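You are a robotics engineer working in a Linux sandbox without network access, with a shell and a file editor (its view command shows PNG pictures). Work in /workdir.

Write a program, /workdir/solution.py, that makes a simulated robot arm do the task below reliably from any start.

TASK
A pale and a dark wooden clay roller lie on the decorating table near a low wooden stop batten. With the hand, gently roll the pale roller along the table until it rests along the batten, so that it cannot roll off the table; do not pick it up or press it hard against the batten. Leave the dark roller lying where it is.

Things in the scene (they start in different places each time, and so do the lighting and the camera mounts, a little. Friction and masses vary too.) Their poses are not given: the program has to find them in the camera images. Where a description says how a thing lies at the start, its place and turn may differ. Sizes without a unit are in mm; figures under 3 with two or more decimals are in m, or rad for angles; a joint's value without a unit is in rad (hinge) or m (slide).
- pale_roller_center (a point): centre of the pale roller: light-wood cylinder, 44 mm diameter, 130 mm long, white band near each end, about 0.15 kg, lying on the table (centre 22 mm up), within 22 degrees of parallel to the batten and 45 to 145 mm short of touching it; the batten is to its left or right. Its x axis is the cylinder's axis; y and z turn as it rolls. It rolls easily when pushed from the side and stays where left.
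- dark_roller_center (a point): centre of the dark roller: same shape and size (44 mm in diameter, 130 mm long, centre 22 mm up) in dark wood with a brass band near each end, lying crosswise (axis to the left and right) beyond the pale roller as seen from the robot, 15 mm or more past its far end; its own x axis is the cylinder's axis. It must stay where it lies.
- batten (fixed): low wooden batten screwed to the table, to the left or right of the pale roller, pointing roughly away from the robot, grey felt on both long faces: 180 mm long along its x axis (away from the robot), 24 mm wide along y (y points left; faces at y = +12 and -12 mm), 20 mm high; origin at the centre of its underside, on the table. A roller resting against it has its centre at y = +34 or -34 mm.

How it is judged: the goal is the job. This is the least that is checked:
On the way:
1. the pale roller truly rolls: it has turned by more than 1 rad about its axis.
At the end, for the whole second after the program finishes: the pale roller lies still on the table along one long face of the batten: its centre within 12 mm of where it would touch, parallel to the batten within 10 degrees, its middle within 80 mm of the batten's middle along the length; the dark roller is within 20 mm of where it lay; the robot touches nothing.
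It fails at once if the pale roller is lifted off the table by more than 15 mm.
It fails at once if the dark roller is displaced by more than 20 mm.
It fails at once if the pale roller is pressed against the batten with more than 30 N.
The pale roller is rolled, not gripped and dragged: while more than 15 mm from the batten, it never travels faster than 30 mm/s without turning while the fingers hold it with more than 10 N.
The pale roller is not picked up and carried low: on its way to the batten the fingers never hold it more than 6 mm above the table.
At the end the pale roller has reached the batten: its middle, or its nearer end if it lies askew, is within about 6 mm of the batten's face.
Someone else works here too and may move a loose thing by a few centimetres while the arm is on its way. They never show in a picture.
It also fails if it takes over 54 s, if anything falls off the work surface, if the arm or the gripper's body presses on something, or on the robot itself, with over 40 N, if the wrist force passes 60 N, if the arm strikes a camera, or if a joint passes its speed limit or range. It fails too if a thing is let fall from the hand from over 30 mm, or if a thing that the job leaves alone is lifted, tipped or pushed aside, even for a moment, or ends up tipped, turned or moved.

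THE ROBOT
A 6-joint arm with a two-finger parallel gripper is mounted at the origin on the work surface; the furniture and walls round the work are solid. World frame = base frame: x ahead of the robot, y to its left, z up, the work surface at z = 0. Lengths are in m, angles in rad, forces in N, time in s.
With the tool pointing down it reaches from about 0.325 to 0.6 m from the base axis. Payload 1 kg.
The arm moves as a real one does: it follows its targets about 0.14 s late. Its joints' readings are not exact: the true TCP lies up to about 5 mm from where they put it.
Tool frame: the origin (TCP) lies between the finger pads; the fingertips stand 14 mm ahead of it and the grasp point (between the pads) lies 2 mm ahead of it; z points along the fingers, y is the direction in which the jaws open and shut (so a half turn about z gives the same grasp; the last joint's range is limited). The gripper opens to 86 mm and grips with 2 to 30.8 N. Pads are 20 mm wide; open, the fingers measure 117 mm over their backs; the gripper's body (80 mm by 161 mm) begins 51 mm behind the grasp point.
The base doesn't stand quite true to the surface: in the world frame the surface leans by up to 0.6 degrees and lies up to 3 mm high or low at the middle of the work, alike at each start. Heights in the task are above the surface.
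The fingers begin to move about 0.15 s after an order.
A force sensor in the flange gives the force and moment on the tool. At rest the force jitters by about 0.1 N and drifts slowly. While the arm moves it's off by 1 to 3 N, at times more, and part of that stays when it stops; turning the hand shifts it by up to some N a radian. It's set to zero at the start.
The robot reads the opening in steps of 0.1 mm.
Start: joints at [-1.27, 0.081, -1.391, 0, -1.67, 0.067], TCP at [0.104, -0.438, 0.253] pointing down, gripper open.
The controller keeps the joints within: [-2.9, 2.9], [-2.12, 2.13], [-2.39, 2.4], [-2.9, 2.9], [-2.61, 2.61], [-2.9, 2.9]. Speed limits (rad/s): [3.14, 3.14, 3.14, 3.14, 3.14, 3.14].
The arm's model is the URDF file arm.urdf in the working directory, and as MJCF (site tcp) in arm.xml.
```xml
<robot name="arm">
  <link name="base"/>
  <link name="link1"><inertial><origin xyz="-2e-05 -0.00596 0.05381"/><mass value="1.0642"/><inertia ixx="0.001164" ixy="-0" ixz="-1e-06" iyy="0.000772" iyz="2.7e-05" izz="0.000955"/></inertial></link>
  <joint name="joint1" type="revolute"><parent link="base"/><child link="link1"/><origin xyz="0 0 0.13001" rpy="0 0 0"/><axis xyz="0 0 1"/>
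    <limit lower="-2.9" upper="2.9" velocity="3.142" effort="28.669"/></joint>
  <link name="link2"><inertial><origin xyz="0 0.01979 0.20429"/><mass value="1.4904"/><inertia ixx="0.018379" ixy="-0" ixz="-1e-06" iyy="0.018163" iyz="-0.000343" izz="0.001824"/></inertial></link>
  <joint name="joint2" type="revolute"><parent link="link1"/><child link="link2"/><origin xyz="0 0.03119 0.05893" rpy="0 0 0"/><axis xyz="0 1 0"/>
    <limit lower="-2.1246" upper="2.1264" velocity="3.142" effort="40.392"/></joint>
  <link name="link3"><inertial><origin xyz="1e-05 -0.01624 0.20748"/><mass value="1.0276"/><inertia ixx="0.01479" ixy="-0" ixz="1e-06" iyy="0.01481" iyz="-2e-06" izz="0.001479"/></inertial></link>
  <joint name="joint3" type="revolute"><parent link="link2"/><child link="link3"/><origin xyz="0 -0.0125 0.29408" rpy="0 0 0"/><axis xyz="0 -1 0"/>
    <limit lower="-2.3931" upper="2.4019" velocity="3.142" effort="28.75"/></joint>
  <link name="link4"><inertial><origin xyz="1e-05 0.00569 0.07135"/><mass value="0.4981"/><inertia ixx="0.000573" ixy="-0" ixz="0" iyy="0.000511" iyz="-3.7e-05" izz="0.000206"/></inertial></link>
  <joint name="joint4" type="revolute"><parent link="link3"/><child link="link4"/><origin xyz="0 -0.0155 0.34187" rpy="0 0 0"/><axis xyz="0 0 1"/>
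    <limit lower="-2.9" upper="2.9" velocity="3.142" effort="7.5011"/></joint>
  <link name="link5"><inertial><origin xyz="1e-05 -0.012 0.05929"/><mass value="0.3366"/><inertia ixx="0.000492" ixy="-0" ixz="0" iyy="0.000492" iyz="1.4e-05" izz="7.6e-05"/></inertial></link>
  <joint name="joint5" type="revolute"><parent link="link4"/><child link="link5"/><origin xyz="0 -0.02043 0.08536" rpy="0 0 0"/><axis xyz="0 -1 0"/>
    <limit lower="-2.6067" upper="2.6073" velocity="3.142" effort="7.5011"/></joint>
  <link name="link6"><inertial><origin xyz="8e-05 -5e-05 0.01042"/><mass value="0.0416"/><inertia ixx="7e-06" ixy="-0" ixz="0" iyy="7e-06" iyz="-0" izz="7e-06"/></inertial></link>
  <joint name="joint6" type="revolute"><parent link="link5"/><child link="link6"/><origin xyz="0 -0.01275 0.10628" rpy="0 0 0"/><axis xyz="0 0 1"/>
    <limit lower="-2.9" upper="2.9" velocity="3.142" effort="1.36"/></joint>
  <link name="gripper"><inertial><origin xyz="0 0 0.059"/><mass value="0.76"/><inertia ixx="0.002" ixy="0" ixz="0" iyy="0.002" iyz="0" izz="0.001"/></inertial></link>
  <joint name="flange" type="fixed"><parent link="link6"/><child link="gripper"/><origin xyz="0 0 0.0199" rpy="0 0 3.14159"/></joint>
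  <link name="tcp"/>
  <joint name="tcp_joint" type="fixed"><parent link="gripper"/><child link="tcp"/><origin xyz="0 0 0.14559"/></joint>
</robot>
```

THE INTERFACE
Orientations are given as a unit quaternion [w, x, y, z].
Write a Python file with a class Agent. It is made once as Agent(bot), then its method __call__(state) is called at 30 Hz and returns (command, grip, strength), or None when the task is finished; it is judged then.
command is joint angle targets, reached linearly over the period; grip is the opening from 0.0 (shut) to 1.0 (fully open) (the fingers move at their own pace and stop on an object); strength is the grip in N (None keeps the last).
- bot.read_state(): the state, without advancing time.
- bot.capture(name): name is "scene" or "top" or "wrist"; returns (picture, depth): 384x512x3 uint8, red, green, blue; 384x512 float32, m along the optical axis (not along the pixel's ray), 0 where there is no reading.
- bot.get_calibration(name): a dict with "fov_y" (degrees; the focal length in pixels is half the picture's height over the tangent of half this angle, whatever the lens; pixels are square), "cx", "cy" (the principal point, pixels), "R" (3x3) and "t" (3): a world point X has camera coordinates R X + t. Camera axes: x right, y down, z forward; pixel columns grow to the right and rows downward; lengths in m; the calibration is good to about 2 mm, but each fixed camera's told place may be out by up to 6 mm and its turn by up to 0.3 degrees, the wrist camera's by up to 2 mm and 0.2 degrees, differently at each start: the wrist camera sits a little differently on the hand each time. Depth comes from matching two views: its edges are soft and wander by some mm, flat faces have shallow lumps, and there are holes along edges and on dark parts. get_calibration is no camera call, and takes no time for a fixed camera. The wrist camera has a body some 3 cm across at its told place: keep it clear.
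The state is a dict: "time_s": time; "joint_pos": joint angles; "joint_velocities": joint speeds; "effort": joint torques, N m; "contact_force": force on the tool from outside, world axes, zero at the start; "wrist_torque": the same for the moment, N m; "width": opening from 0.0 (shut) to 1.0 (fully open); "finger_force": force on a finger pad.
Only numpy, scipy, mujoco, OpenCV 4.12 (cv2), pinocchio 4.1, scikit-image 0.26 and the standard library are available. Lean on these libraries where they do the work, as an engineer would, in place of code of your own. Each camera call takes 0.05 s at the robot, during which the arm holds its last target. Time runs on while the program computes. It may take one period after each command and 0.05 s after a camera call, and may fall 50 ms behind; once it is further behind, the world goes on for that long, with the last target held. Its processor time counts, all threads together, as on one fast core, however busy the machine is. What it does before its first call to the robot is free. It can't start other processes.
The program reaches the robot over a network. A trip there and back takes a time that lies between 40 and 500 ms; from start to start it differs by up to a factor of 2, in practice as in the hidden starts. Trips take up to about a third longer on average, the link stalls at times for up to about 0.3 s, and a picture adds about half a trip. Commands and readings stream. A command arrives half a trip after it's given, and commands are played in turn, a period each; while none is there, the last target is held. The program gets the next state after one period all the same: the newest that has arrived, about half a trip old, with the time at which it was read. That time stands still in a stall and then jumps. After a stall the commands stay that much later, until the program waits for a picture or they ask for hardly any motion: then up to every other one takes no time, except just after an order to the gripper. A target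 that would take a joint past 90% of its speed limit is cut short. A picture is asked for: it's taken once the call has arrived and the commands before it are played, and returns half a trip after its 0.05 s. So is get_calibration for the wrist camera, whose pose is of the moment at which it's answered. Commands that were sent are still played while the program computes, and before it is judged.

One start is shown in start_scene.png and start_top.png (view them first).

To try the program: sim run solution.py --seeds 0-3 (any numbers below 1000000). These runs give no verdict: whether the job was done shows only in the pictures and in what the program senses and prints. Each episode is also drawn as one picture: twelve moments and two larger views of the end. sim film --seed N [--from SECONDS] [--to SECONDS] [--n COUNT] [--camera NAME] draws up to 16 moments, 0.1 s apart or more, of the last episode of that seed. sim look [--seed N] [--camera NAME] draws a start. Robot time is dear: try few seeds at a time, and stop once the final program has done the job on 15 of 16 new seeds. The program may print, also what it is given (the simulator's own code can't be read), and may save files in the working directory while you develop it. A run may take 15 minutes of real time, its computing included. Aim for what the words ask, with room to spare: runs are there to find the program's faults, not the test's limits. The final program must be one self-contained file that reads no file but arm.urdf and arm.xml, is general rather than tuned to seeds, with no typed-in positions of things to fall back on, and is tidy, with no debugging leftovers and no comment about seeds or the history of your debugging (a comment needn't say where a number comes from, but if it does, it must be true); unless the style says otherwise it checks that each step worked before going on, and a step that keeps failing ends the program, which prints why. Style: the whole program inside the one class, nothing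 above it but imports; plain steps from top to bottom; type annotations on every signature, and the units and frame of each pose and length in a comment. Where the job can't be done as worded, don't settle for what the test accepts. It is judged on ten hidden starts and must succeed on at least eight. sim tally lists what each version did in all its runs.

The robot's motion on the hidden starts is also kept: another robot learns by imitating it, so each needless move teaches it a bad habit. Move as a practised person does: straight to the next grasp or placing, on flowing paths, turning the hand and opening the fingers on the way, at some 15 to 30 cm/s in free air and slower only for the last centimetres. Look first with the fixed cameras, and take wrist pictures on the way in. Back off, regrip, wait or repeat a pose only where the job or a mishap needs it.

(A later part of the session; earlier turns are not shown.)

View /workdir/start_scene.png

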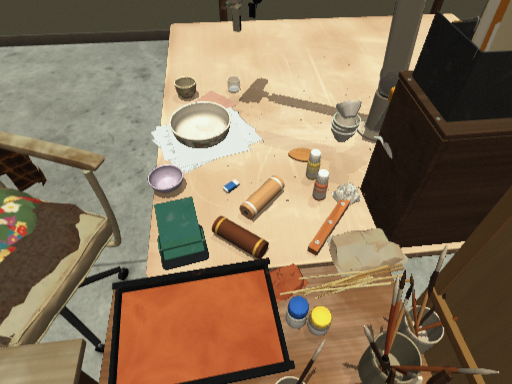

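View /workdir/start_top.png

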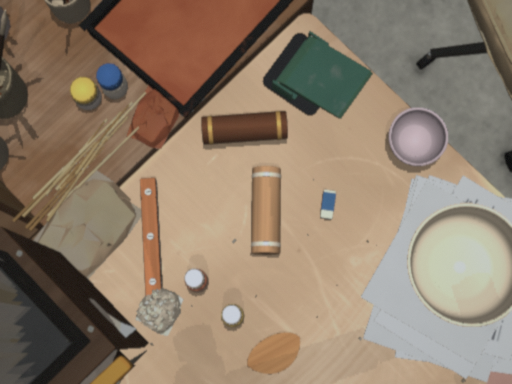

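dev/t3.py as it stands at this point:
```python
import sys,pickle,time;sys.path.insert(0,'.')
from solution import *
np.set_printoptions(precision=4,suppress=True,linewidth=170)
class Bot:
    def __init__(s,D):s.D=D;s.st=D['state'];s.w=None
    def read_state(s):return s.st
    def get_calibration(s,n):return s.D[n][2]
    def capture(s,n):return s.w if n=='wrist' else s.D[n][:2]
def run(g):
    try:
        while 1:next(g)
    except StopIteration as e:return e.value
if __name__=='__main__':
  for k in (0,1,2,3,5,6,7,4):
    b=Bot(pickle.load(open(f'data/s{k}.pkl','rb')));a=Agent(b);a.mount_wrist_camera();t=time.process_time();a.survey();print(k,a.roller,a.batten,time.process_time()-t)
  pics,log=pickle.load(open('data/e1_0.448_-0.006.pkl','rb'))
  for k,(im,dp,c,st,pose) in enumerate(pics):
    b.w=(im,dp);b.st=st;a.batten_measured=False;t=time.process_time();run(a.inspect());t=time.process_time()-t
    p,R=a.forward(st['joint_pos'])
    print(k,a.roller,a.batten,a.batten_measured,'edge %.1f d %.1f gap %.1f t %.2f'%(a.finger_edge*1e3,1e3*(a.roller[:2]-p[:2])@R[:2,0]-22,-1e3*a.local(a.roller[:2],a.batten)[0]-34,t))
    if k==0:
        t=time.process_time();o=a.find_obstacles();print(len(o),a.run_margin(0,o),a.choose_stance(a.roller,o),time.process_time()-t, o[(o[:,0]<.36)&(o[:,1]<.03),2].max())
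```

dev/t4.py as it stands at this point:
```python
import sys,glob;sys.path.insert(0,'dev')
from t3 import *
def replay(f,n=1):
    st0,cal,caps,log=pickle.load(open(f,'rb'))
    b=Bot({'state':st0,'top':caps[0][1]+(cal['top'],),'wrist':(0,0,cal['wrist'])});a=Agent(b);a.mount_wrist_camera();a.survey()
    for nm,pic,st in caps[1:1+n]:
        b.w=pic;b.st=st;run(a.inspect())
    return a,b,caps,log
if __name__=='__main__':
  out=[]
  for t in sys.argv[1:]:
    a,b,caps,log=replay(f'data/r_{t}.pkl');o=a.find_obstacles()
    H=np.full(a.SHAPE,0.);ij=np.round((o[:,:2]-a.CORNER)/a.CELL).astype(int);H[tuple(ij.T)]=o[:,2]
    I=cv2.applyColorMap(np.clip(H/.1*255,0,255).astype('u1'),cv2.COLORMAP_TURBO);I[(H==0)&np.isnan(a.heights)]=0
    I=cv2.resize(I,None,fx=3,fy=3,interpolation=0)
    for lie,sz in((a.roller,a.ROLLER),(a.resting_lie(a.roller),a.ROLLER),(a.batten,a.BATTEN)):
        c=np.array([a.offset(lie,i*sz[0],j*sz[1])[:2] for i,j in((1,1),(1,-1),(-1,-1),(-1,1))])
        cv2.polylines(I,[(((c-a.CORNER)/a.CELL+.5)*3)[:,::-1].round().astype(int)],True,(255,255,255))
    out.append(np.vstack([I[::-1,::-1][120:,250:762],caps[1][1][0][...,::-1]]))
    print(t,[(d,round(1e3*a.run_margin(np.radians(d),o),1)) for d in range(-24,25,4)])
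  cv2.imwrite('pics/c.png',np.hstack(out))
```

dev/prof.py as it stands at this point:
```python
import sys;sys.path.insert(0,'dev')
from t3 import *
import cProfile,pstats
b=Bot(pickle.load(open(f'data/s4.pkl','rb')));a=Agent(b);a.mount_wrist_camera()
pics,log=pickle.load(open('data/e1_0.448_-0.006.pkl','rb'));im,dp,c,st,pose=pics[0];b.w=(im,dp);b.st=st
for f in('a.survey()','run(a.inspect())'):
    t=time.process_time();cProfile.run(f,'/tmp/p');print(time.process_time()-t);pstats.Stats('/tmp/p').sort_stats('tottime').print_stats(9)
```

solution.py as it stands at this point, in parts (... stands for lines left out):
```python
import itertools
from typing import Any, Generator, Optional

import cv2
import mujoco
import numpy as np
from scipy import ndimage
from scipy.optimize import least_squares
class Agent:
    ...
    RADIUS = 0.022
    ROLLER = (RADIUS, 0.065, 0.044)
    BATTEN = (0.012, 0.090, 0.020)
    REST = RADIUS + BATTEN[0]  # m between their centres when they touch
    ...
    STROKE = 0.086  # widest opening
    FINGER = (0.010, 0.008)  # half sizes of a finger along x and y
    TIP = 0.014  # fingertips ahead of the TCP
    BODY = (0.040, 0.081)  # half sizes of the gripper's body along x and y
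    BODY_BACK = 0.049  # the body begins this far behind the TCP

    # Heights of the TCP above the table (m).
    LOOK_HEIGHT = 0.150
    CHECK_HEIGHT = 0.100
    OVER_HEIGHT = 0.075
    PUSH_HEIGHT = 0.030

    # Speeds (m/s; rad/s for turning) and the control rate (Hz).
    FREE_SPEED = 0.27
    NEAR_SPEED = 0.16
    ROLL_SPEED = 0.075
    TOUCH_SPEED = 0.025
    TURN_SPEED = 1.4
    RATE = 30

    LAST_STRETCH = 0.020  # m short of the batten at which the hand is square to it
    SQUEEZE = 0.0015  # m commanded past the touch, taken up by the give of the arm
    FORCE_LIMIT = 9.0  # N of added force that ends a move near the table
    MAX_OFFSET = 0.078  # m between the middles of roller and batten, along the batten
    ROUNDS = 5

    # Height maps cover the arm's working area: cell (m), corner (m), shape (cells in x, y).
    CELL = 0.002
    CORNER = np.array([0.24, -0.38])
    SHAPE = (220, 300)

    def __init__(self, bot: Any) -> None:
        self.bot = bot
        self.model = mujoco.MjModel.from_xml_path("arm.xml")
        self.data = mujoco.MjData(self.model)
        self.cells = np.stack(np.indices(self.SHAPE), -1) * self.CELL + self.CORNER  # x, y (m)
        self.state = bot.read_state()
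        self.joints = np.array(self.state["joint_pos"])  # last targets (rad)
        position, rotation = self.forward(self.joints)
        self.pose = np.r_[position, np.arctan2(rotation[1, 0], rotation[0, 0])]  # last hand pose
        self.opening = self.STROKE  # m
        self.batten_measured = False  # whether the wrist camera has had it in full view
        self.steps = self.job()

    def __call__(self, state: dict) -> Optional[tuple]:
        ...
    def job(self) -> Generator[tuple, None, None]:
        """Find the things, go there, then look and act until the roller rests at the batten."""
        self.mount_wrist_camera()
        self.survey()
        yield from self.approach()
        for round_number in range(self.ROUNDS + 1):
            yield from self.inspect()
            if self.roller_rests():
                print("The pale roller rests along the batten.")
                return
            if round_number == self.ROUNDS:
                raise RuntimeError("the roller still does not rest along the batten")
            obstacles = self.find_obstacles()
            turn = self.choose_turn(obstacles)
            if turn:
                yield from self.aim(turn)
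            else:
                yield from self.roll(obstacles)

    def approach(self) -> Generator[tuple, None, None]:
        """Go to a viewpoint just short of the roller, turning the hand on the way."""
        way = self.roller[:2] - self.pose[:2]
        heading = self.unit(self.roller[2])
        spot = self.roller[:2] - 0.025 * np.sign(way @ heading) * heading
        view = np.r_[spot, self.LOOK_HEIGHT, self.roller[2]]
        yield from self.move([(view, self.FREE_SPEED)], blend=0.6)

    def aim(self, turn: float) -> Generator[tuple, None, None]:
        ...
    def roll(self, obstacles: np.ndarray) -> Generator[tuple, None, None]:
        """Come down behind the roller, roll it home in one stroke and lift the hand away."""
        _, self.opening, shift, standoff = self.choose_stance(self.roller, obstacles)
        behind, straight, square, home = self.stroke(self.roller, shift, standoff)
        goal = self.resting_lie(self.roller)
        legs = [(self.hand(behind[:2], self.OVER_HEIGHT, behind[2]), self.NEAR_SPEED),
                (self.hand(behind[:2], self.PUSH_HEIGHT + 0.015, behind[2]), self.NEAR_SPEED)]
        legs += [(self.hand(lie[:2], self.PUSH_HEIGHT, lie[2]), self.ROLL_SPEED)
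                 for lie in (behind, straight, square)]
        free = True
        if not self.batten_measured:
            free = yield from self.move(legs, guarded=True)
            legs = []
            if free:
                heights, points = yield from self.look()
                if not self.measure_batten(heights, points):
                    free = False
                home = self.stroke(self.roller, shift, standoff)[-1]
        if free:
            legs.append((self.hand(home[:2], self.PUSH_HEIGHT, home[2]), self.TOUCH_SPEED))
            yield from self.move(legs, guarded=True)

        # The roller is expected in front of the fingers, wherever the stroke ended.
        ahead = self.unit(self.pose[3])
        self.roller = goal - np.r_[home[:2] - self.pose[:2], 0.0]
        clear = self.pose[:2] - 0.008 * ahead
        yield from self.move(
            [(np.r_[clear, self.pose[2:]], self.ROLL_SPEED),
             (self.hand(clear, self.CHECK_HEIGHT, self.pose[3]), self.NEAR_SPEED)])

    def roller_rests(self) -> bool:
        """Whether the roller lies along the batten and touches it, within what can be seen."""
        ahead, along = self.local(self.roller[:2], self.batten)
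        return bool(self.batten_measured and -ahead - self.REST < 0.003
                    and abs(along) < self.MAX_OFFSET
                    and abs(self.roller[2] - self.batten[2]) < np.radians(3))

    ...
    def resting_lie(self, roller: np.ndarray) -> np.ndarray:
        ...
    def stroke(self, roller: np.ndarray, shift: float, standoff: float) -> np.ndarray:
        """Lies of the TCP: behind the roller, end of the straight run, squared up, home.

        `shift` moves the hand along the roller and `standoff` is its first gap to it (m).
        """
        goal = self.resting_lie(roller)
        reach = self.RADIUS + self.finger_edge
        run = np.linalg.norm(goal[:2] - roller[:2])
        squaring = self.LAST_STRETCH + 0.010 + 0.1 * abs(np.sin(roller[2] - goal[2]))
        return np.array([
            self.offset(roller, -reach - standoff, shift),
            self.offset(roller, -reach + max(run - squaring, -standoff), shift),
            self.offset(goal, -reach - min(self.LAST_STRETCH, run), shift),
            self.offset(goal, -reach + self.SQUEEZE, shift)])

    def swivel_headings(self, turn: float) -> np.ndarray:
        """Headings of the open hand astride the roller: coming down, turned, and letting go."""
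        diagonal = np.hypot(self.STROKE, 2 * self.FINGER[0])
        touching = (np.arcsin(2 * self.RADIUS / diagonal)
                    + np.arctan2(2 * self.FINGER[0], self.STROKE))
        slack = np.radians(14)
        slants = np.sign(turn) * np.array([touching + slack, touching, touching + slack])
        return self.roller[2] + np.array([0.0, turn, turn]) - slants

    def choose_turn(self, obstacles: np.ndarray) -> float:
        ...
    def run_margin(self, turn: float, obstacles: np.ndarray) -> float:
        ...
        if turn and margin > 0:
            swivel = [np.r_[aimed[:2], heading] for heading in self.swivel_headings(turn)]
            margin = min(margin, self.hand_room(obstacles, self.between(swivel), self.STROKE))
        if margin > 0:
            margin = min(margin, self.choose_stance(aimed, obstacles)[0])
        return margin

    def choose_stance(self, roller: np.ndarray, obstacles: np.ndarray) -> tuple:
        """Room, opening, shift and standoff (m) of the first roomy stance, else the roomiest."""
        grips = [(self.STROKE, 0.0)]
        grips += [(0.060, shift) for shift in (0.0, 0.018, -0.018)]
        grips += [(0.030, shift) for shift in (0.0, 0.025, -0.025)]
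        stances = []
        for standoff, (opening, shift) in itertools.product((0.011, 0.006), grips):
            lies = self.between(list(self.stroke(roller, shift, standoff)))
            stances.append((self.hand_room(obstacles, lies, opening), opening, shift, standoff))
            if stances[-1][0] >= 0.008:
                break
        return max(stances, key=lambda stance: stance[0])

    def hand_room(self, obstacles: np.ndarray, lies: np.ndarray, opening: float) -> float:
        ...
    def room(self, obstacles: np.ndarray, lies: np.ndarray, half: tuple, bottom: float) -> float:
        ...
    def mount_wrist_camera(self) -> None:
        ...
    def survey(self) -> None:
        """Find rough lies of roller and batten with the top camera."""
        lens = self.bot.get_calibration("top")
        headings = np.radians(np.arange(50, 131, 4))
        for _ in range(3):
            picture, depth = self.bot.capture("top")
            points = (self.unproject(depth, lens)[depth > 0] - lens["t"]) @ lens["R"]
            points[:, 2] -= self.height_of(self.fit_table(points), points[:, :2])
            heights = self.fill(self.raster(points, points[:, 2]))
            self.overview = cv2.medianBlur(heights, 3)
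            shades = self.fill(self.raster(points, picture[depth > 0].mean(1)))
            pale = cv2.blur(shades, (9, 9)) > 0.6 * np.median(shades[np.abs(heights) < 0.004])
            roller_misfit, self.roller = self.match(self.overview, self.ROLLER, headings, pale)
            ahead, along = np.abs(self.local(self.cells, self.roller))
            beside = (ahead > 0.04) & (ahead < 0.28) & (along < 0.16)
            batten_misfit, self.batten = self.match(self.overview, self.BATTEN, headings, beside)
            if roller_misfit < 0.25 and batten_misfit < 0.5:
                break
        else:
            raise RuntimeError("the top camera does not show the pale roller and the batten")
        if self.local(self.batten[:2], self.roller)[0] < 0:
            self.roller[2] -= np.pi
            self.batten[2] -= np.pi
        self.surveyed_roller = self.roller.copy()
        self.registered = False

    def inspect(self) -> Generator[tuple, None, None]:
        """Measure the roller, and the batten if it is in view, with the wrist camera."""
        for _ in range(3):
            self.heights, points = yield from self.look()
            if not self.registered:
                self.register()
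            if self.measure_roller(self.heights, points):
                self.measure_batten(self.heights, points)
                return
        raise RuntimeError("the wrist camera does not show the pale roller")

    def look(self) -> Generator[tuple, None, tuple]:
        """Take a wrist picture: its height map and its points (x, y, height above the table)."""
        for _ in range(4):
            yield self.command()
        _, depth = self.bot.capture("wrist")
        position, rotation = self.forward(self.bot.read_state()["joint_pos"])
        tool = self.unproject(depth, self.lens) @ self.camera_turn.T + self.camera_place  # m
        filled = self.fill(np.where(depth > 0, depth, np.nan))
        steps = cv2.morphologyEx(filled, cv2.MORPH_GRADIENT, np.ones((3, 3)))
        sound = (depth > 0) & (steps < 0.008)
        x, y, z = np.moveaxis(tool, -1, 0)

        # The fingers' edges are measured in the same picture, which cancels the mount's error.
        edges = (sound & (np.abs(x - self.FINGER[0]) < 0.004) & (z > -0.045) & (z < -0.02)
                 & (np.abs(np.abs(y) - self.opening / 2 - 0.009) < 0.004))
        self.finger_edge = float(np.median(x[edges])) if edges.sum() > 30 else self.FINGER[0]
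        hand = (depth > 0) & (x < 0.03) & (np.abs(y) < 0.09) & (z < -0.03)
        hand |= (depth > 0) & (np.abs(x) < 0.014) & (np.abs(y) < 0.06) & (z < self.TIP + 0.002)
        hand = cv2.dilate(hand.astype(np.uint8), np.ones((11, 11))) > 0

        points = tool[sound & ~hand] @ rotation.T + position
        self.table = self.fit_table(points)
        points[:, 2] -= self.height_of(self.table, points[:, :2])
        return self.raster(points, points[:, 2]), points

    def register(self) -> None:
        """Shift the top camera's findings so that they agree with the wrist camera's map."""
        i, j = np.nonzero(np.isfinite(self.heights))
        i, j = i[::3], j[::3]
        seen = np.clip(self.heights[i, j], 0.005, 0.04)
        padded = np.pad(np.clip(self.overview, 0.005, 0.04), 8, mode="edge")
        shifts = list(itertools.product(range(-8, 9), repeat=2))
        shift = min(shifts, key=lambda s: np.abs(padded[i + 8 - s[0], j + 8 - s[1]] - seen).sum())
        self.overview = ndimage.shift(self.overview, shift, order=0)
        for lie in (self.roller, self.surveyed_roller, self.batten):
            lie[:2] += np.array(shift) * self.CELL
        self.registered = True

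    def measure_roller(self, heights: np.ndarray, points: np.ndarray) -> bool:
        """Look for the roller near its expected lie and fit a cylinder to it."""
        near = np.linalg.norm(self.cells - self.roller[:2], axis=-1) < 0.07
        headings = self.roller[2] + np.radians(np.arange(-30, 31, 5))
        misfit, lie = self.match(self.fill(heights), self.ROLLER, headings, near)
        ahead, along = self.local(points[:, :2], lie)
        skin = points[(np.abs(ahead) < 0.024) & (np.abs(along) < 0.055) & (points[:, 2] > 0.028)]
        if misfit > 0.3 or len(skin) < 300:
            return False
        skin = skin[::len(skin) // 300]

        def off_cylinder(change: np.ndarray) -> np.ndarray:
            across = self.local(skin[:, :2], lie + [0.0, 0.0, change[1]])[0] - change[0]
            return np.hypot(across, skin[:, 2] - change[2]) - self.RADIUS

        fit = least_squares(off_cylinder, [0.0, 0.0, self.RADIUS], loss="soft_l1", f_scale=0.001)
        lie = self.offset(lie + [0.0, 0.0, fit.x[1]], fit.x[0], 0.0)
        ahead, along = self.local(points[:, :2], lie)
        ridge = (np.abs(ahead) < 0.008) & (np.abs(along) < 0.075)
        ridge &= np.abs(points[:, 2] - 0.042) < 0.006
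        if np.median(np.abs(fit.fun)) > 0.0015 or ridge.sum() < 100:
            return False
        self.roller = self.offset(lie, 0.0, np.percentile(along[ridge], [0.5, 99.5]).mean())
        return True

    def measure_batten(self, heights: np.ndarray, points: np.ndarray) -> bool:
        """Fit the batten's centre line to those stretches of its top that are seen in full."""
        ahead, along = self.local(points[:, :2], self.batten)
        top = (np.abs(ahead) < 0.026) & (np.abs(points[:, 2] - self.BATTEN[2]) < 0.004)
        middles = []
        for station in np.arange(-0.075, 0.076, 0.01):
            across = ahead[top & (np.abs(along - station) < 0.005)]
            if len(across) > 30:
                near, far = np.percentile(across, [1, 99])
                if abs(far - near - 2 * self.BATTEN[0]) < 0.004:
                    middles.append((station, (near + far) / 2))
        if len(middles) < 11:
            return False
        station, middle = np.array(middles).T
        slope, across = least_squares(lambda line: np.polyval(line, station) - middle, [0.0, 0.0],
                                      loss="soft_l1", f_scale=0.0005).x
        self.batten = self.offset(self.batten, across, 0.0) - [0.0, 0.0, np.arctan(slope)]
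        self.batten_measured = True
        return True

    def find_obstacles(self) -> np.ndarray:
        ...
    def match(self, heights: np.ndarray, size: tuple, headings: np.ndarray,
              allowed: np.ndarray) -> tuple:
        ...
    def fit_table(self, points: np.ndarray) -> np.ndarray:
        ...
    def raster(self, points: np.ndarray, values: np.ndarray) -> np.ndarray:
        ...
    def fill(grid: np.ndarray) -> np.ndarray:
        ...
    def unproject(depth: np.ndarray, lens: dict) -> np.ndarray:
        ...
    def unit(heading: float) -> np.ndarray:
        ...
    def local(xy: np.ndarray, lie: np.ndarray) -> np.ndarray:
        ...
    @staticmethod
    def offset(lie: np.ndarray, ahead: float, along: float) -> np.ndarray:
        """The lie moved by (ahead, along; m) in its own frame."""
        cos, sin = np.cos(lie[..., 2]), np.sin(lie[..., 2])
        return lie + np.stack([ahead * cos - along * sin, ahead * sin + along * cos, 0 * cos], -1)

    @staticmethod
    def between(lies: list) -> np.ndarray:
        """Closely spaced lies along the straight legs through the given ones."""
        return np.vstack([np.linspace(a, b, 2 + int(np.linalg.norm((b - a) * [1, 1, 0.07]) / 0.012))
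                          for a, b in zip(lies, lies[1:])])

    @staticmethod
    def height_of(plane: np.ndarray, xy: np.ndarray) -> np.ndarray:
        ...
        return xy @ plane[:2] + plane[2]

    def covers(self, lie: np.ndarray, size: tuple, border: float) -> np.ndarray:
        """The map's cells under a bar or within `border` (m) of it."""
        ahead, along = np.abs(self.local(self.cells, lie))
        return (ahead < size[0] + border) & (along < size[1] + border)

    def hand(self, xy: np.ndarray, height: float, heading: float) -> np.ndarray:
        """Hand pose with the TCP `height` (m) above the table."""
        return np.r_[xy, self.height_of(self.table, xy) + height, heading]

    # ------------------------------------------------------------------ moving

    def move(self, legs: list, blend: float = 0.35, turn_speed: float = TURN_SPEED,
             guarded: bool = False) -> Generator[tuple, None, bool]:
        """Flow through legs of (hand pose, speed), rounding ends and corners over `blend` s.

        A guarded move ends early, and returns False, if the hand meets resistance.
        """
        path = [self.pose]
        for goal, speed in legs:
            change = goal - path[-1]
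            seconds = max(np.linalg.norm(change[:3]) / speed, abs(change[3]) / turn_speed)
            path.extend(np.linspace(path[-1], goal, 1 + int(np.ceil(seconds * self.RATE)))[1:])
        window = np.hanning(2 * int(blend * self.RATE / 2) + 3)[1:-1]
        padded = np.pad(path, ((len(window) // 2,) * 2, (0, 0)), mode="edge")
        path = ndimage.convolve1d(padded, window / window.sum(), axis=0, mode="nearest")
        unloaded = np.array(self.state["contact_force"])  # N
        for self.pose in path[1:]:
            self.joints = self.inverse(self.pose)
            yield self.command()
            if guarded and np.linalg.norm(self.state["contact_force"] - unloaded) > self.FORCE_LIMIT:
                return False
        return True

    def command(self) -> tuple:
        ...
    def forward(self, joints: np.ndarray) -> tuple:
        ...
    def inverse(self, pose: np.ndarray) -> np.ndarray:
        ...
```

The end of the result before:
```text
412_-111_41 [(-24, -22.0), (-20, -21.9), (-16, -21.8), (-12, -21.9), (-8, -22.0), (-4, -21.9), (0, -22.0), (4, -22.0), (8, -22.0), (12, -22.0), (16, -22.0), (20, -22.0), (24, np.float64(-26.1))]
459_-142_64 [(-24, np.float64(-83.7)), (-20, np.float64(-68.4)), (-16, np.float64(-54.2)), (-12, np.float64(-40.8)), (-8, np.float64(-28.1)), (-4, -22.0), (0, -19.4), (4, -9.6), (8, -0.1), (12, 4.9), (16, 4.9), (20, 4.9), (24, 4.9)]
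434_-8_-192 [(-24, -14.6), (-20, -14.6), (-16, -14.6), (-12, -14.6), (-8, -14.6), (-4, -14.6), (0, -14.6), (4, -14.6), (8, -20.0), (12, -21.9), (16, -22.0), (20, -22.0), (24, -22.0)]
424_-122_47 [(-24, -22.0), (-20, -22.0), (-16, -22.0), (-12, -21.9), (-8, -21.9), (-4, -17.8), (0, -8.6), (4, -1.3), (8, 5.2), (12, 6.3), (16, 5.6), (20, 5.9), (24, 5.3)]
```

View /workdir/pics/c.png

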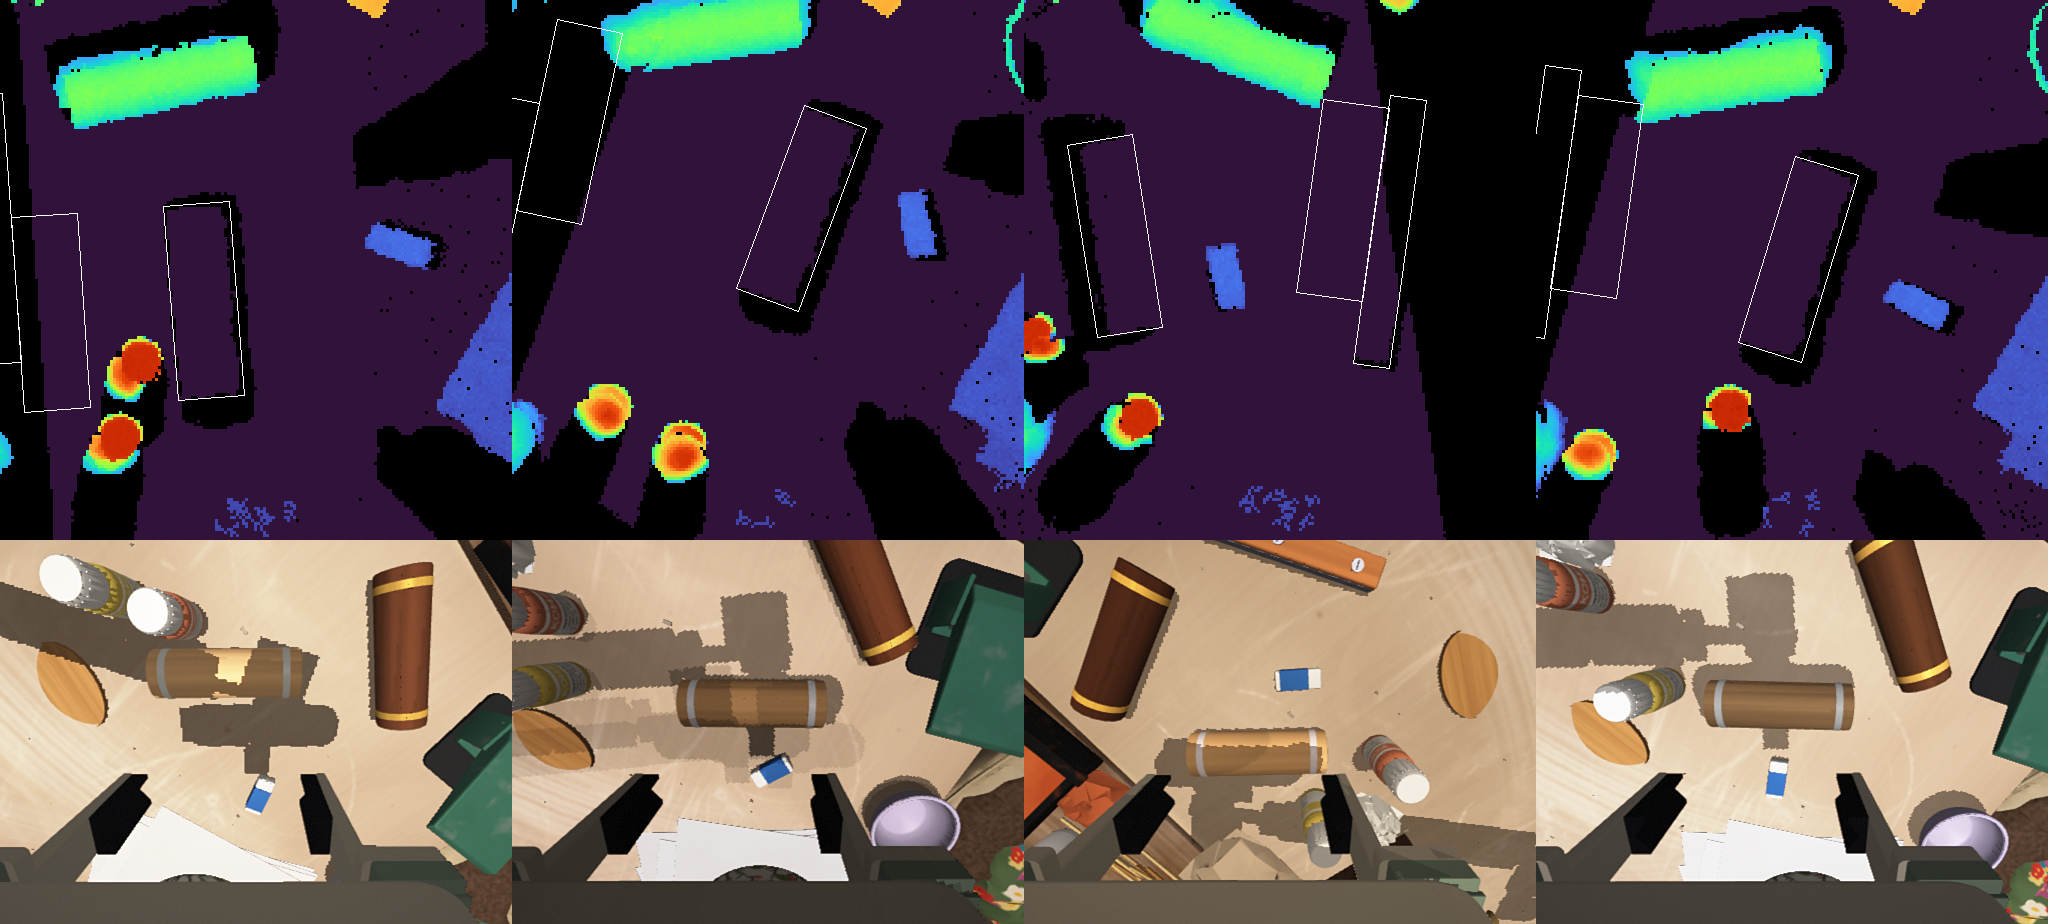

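```bash
cd /workdir; python - <<'E'
t=open('solution.py').read()
def rep(a,b):
    global t
    assert t.count(a)==1,a
    t=t.replace(a,b)
def block(start,end,new):
    global t
    i=t.index(start);j=t.index(end,i);t=t[:i]+new+t[j:]
block("    # Speeds (m/s;","    # Height maps cover",'''    # Speeds (m/s); a turn of the hand is timed as the travel of a point TURN_LEVER (m) out.
    FREE_SPEED = 0.27
    NEAR_SPEED = 0.16
    ROLL_SPEED = 0.075
    TOUCH_SPEED = 0.022
    TURN_LEVER = 0.11
    RATE = 30  # commands per s

    SQUARE_GAP = 0.025  # m short of home at which the hand is square to the batten
    SLOW_GAP = 0.012  # m short of home at which it slows for the touch
    SQUEEZE = 0.0015  # m commanded past the touch, taken up by the give of the arm
    LEAST_ROLL = 0.027  # m of rolling, a good radian of the roller's turn
    MAX_OFFSET = 0.080  # m between the middles of roller and batten, along the batten
    FORCE_LIMIT = 9.0  # N of added force that ends a move near the table
    ROUNDS = 5

''')
rep('''        self.steps = self.job()
''','''        self.has_rolled = False
        self.steps = self.job()
''')
block("        for round_number in range","    def approach",'''        yield from self.inspect()
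        self.align_survey()
        rounds = 0
        while not (self.has_rolled and self.roller_rests()):
            rounds += 1
            if rounds > self.ROUNDS:
                raise RuntimeError("the roller still does not rest along the batten")
            obstacles = self.find_obstacles()
            if self.needs_run_up(obstacles):
                yield from self.roll_back()
            elif turn := self.choose_turn(obstacles):
                yield from self.aim(turn)
            else:
                yield from self.roll(obstacles)
            yield from self.inspect()
        print("The pale roller rests along the batten.")

''')
block("    def aim(","    def roller_rests",'''    def roll_back(self) -> Generator[tuple, None, None]:
        """Give a roller that lies almost at the batten a run-up, reaching over the batten."""
        self.opening = self.STROKE
        start, end = self.back_stroke()
        height = self.BATTEN[2] + self.TIP + 0.004
        self.has_rolled = yield from self.move(
            [(self.hand(start, self.OVER_HEIGHT), self.NEAR_SPEED),
             (self.hand(start, height), self.ROLL_SPEED),
             (self.hand(end, height), self.ROLL_SPEED / 2)], guarded=True)
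        self.roller = self.offset(self.roller, -self.LEAST_ROLL, 0.0)
        yield from self.withdraw(0.006, 0.0)

    def aim(self, turn: float) -> Generator[tuple, None, None]:
        """Swivel the roller on the spot by `turn` (rad), one open finger on each side of it."""
        self.opening = self.STROKE
        start, end, release = self.swivel(turn)
        turned = yield from self.move(
            [(self.hand(start, self.OVER_HEIGHT), self.NEAR_SPEED),
             (self.hand(start, self.PUSH_HEIGHT), self.ROLL_SPEED),
             (self.hand(end, self.PUSH_HEIGHT), self.ROLL_SPEED)], guarded=True)
        self.roller[2] += turn
        yield from self.withdraw(0.0, release[2] - end[2] if turned else 0.0)

    def roll(self, obstacles: np.ndarray) -> Generator[tuple, None, None]:
        """Come down behind the roller, roll it home in one stroke and lift the hand away."""
        _, self.opening, shift, standoff = self.choose_stance(self.roller, obstacles)
        behind, straight, square, slow, home = self.stroke(self.roller, shift, standoff)
        legs = [(self.hand(behind, self.OVER_HEIGHT), self.NEAR_SPEED),
                (self.hand(behind, self.PUSH_HEIGHT + 0.015), self.NEAR_SPEED)]
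        legs += [(self.hand(lie, self.PUSH_HEIGHT), self.ROLL_SPEED)
                 for lie in (behind, straight, square)]

        # A batten that was too far off to be seen from above is measured before the touch.
        go_on = True
        if not self.batten_measured:
            go_on = yield from self.move(legs, guarded=True)
            if go_on:
                go_on = self.measure_batten((yield from self.look()))
            slow, home = self.stroke(self.roller, shift, standoff)[-2:]
            legs = []
        if go_on:
            legs += [(self.hand(slow, self.PUSH_HEIGHT), self.ROLL_SPEED),
                     (self.hand(home, self.PUSH_HEIGHT), self.TOUCH_SPEED)]
            yield from self.move(legs, guarded=True)
        self.has_rolled = True

        # The roller is now expected in front of the fingers, wherever the stroke ended.
        self.roller = self.offset(self.pose[[0, 1, 3]], self.RADIUS + self.FINGER[0], -shift)
        clear = self.offset(self.pose[[0, 1, 3]], -0.008, 0.0)
        yield from self.move([(np.r_[clear[:2], self.pose[2:]], self.ROLL_SPEED),
                              (self.hand(clear, self.CHECK_HEIGHT), self.NEAR_SPEED)])

    def withdraw(self, ahead: float, turn: float) -> Generator[tuple, None, None]:
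        """Ease off the roller by `ahead` (m) and `turn` (rad), then rise to view it."""
        clear = self.offset(self.pose[[0, 1, 3]], ahead, 0.0) + [0.0, 0.0, turn]
        view = self.offset(self.roller, -0.025, 0.0)
        yield from self.move([(np.r_[clear[:2], self.pose[2], clear[2]], self.ROLL_SPEED),
                              (self.hand(clear, self.OVER_HEIGHT), self.NEAR_SPEED),
                              (self.hand(view, self.LOOK_HEIGHT), self.NEAR_SPEED)])

''')
rep("Lies of the TCP: behind the roller, end of the straight run, squared up, home.","Lies of the TCP: behind the roller, end of the straight run, square, slowing, home.")
rep("squaring = self.LAST_STRETCH + 0.010 +","squaring = self.SQUARE_GAP + 0.005 +")
rep('''            self.offset(goal, -reach - min(self.LAST_STRETCH, run), shift),
''','''            self.offset(goal, -reach - min(self.SQUARE_GAP, run + standoff), shift),
            self.offset(goal, -reach - min(self.SLOW_GAP, run + standoff), shift),
''')
block("    def swivel_headings","    def choose_stance",'''    def back_stroke(self) -> np.ndarray:
        """Lies of the TCP at the start and the end of rolling the roller back."""
        reach = self.RADIUS + self.FINGER[0]
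        return np.array([self.offset(self.roller, reach + 0.006, 0.0),
                         self.offset(self.roller, reach - self.LEAST_ROLL, 0.0)])

    def swivel(self, turn: float) -> np.ndarray:
        """Lies of the TCP with the open hand astride the roller: landing, turned, letting go."""
        diagonal = np.hypot(self.STROKE, 2 * self.FINGER[0])
        touching = (np.arcsin(2 * self.RADIUS / diagonal)
                    + np.arctan2(2 * self.FINGER[0], self.STROKE))
        slants = np.sign(turn) * (touching + np.radians([14, -1, 14]))
        return self.roller + np.outer([0.0, turn, turn] - slants, [0.0, 0.0, 1.0])

    def needs_run_up(self, obstacles: np.ndarray) -> bool:
        """Whether the roller is too near the batten to be truly rolled, and has room behind it."""
        run = np.linalg.norm(self.resting_lie(self.roller)[:2] - self.roller[:2])
        if self.has_rolled or run >= self.LEAST_ROLL:
            return False
        back = self.between([self.roller, self.offset(self.roller, -self.LEAST_ROLL - 0.03, 0.0)])
        return min(self.room(obstacles, back, self.ROLLER[:2], 0.0),
                   self.hand_room(obstacles, self.back_stroke(), self.STROKE)) > 0.004

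    def choose_turn(self, obstacles: np.ndarray) -> float:
        """The turn (rad) that gives the roller a free run to the batten; 0 if it has one."""
        if self.run_margin(0.0, obstacles) >= 0.005:
            return 0.0
        skew = self.roller[2] - self.batten[2]
        turns = np.radians(np.r_[-24:-3:2, 4:25:2])
        turns = np.r_[0.0, turns[np.abs(skew + turns) < np.radians(28)]]
        margins = np.array([self.run_margin(turn, obstacles) for turn in turns])
        if margins.max() < 0.0005:
            raise RuntimeError("the roller has no way to the batten past the things around it")
        effort = 0.005 * np.abs(turns) + 0.001 * (turns != 0)
        scores = np.where(margins < 0.0005, -np.inf, np.minimum(margins, 0.014) - effort)
        return float(turns[scores.argmax()])

    def run_margin(self, turn: float, obstacles: np.ndarray) -> float:
        """Margin (m) of turning the roller by `turn` (rad) and rolling it home.

        It is the least room that the roller has. The hand, which is placed more exactly than the
        roller runs, needs half as much, and the place along the batten twice as much.
        """
        aimed = self.roller + [0.0, 0.0, turn]
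        goal = self.resting_lie(aimed)
        lies = self.between([self.roller, aimed, np.r_[goal[:2], aimed[2]], goal])
        margin = min(self.room(obstacles, lies, self.ROLLER[:2], 0.0),
                     (self.MAX_OFFSET - abs(self.local(goal[:2], self.batten)[1])) / 2)
        if turn and margin > 0:
            swivel = self.between(self.swivel(turn))
            margin = min(margin, 2 * self.hand_room(obstacles, swivel, self.STROKE))
        if margin > 0:
            margin = min(margin, 2 * self.choose_stance(aimed, obstacles)[0])
        return margin

''')
rep("self.between(list(self.stroke(roller, shift, standoff)))","self.between(self.stroke(roller, shift, standoff))")
rep("def between(lies: list)","def between(lies: Sequence)")
rep("Generator, Optional","Generator, Optional, Sequence")
rep("        self.registered = False\n","")
block("            self.heights, points = yield","        raise RuntimeError(\"the wrist",'''            points = yield from self.look()
            self.heights = self.raster(points, points[:, 2])
            if self.measure_roller(points):
                self.measure_batten(points)
                return
''')
rep('''Generator[tuple, None, tuple]:
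        """Take a wrist picture: its height map and its points (x, y, height above the table)."""''','''Generator[tuple, None, np.ndarray]:
        """Take a wrist picture and return its points (x, y, height above the table; m)."""''')
rep("        return self.raster(points, points[:, 2]), points\n","        return points\n")
block("    def register","    def measure_roller",'''    def align_survey(self) -> None:
        """Correct the top camera's findings by its error on the roller, unless that was moved."""
        error = self.roller[:2] - self.surveyed_roller[:2]  # m
        if np.linalg.norm(error) < 0.012:
            self.overview = ndimage.shift(self.overview, error / self.CELL, order=0)
            self.surveyed_roller[:2] += error
            if not self.batten_measured:
                self.batten[:2] += error

''')
rep("def measure_roller(self, heights: np.ndarray, points","def measure_roller(self, points")
rep("self.match(self.fill(heights), self.ROLLER, headings, near)","self.match(self.fill(self.heights), self.ROLLER, headings, near)")
rep("def measure_batten(self, heights: np.ndarray, points","def measure_batten(self, points")
rep("(np.abs(ahead) < 0.026) & (np.abs(points[:, 2] - self.BATTEN[2])","(np.abs(ahead) < 0.032) & (np.abs(points[:, 2] - self.BATTEN[2])")
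rep("len(middles) < 11","len(middles) < 9")
rep('''        self.batten_measured = True
''','''        ahead, along = self.local(points[top, :2], self.batten)
        ends = np.percentile(along[(np.abs(ahead) < 0.008) & (np.abs(along) < 0.11)], [0.2, 99.8])
        if abs(np.ptp(ends) - 2 * self.BATTEN[1]) < 0.006:
            self.batten = self.offset(self.batten, 0.0, ends.mean())
        self.batten_measured = True
''')
block("    def hand(self","    # ------------------------------------------------------------------ moving",'''    def hand(self, lie: np.ndarray, height: float) -> np.ndarray:
        """Hand pose over a lie, with the TCP `height` (m) above the table."""
        return np.r_[lie[:2], self.height_of(self.table, lie[:2]) + height, lie[2]]

''')
rep("blend: float = 0.35, turn_speed: float = TURN_SPEED,","blend: float = 0.35,")
rep("max(np.linalg.norm(change[:3]) / speed, abs(change[3]) / turn_speed)","max(np.linalg.norm(change[:3]), abs(change[3]) * self.TURN_LEVER) / speed")
open('solution.py','w').write(t)
E
cat > dev/t5.py <<'E'
import sys;sys.path.insert(0,'dev')
from t3 import *
b=Bot(pickle.load(open(f'data/s4.pkl','rb')));a=Agent(b);a.mount_wrist_camera();a.survey()
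pics,log=pickle.load(open('data/e1_0.448_-0.006.pkl','rb'));prev=None
for k,(im,dp,c,st,pose) in enumerate(pics[:8]):
    b.w=(im,dp);b.st=st;run(a.inspect());p,R=a.forward(st['joint_pos'])
    th,u=np.meshgrid(np.radians(np.arange(-50,76,1.)),np.arange(-.04,.04,.001),indexing='ij');n=a.unit(a.roller[2])
    xy=a.roller[:2]+(.022*np.sin(th))[...,None]*n+u[...,None]*np.array([-n[1],n[0]]);X=np.dstack([xy,a.height_of(a.table,xy)+.022+.022*np.cos(th)])
    C=((X-p)@R-a.camera_place)@a.camera_turn;f=192/np.tan(np.radians(c['fov_y'])/2)
    T=cv2.remap(im.astype('f4'),(C[...,0]/C[...,2]*f+c['cx']).astype('f4'),(C[...,1]/C[...,2]*f+c['cy']).astype('f4'),1)
    T=np.log(T[...,2]+1);T=cv2.GaussianBlur(T,(0,0),1.2)-cv2.GaussianBlur(T,(0,0),5)
    if prev and k>1:
        sc=[np.corrcoef(T[s:][8:-8].ravel(),prev[0][:len(T)-s][8:-8].ravel())[0,1] for s in range(0,80)]
        print(k,'no-slip turn %.0f deg; corr at 0: %.2f; best beyond 15: %d deg corr %.2f'%(np.degrees(np.linalg.norm(a.roller[:2]-prev[1])/.022),sc[0],15+np.argmax(sc[15:]),max(sc[15:])))
    prev=(T,a.roller[:2].copy())
E
python dev/t5.py; python dev/t4.py 412_-111_41 459_-142_64 434_-8_-192 424_-122_47 | sed 's/np.float64//g'
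```

```text
2 no-slip turn 52 deg; corr at 0: -0.12; best beyond 15: 54 deg corr 0.73
3 no-slip turn 63 deg; corr at 0: -0.02; best beyond 15: 41 deg corr 0.19
4 no-slip turn 59 deg; corr at 0: -0.02; best beyond 15: 77 deg corr 0.25
5 no-slip turn 47 deg; corr at 0: 0.61; best beyond 15: 40 deg corr 0.08
6 no-slip turn 47 deg; corr at 0: 0.43; best beyond 15: 48 deg corr 0.27
7 no-slip turn 50 deg; corr at 0: 0.68; best beyond 15: 56 deg corr 0.08
412_-111_41 [(-24, -22.0), (-20, -22.0), (-16, -21.9), (-12, -21.9), (-8, -21.9), (-4, -21.9), (0, -22.0), (4, -22.0), (8, -22.0), (12, -21.9), (16, -22.0), (20, -21.9), (24, -22.0)]
459_-142_64 [(-24, (-40.0)), (-20, (-32.3)), (-16, (-25.2)), (-12, -21.9), (-8, -22.0), (-4, -22.0), (0, -17.5), (4, -7.7), (8, 1.9), (12, 9.7), (16, 9.7), (20, 9.7), (24, 9.7)]
434_-8_-192 [(-24, -14.6), (-20, -14.6), (-16, -14.6), (-12, -14.6), (-8, -14.6), (-4, -14.6), (0, -14.6), (4, -14.6), (8, -20.4), (12, -22.0), (16, -22.0), (20, -22.0), (24, -22.0)]
424_-122_47 [(-24, -22.0), (-20, -22.0), (-16, -22.0), (-12, -22.0), (-8, -21.7), (-4, -17.8), (0, -8.6), (4, -0.4), (8, 8.4), (12, 13.0), (16, 11.8), (20, 12.2), (24, 6.6)]
```

```bash
cd /workdir; cat > dev/t5.py <<'E'
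import sys;sys.path.insert(0,'dev')
from t3 import *
b=Bot(pickle.load(open(f'data/s4.pkl','rb')));a=Agent(b);a.mount_wrist_camera();a.survey()
pics,log=pickle.load(open('data/e1_0.448_-0.006.pkl','rb'));L=[]
for k,(im,dp,c,st,pose) in enumerate(pics[:9]):
    b.w=(im,dp);b.st=st;run(a.inspect());p,R=a.forward(st['joint_pos'])
    th,u=np.meshgrid(np.radians(np.arange(-35,91,1.)),np.arange(-.044,.044,.0005),indexing='ij');n=a.unit(a.roller[2])
    xy=a.roller[:2]+(.022*np.sin(th))[...,None]*n+u[...,None]*np.array([-n[1],n[0]]);X=np.dstack([xy,a.height_of(a.table,xy)+.022+.022*np.cos(th)])
    C=((X-p)@R-a.camera_place)@a.camera_turn;f=192/np.tan(np.radians(c['fov_y'])/2)
    T=cv2.remap(im.astype('f4'),(C[...,0]/C[...,2]*f+c['cx']).astype('f4'),(C[...,1]/C[...,2]*f+c['cy']).astype('f4'),1)
    T=cv2.GaussianBlur(np.log(T[...,2]+1)-np.log(T[...,1]+1),(0,0),1.5)
    if k:L.append((T,a.roller[:2].copy()))
M=np.mean([l[0] for l in L],0);I=np.full((620,176*8),128,'u1');prev=None
for k,(T,r) in enumerate(L):
    T=T-M;T-=cv2.GaussianBlur(T,(0,0),14);tr=int(np.degrees(np.linalg.norm(r-L[0][1])/.022));I[480-tr:480-tr+126,176*k:176*k+176]=np.clip(128+T*6000,0,255)
    if prev is not None:
        sc=[np.corrcoef(T[s:].ravel(),prev[0][:len(T)-s].ravel())[0,1] for s in range(0,100)];print(k,tr-prev[1],'c0 %.2f best %d %.2f'%(sc[0],np.argmax(sc),max(sc)))
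    prev=(T,tr)
cv2.imwrite('pics/c.png',I)
E
python dev/t5.py
```

View /workdir/pics/c.png

```text
1 52 c0 -0.31 best 94 0.37
2 63 c0 0.39 best 0 0.39
3 59 c0 -0.58 best 99 0.61
4 47 c0 0.58 best 3 0.72
5 47 c0 0.57 best 0 0.57
6 50 c0 -0.51 best 46 0.23
7 93 c0 -0.15 best 89 0.39
```

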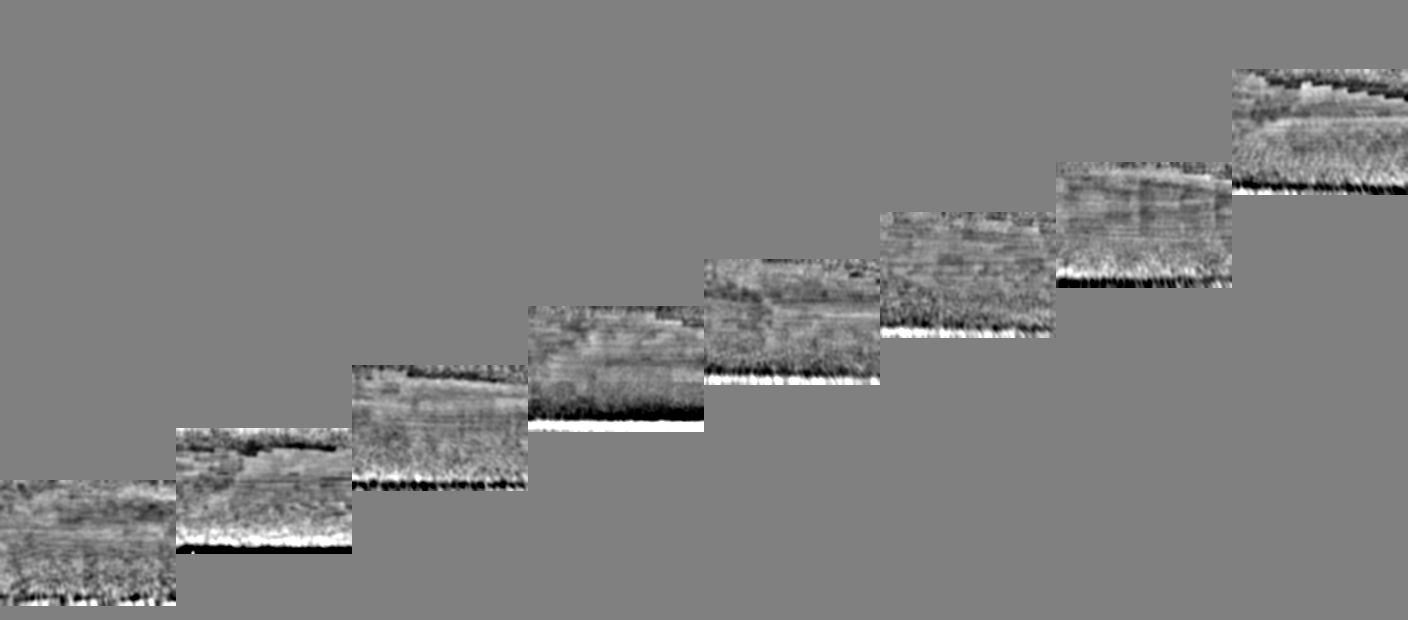

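```bash
cd /workdir; sim film --seed 2 --from 5.6 --to 7.1 --n 16 --camera wrist; python - <<'E'
import cv2,glob,os,numpy as np
f=max(glob.glob('pics/part_*_2.png'),key=os.path.getmtime);I=cv2.imread(f).astype('f4')
S=[]
for k in range(13):
    T=np.log(I[225*(k//4)+90:225*(k//4)+148,300*(k%4)+75:300*(k%4)+135].sum(2));S.append(T)
S=np.array(S);S-=np.median(S,0)
cv2.imwrite('pics/c.png',cv2.resize(np.clip(128+np.hstack(S)*1500,0,255).astype('u1'),None,fx=2.2,fy=7))
E
```

View /workdir/pics/c.png

```text
picture: /workdir/pics/part_1_2.png
```

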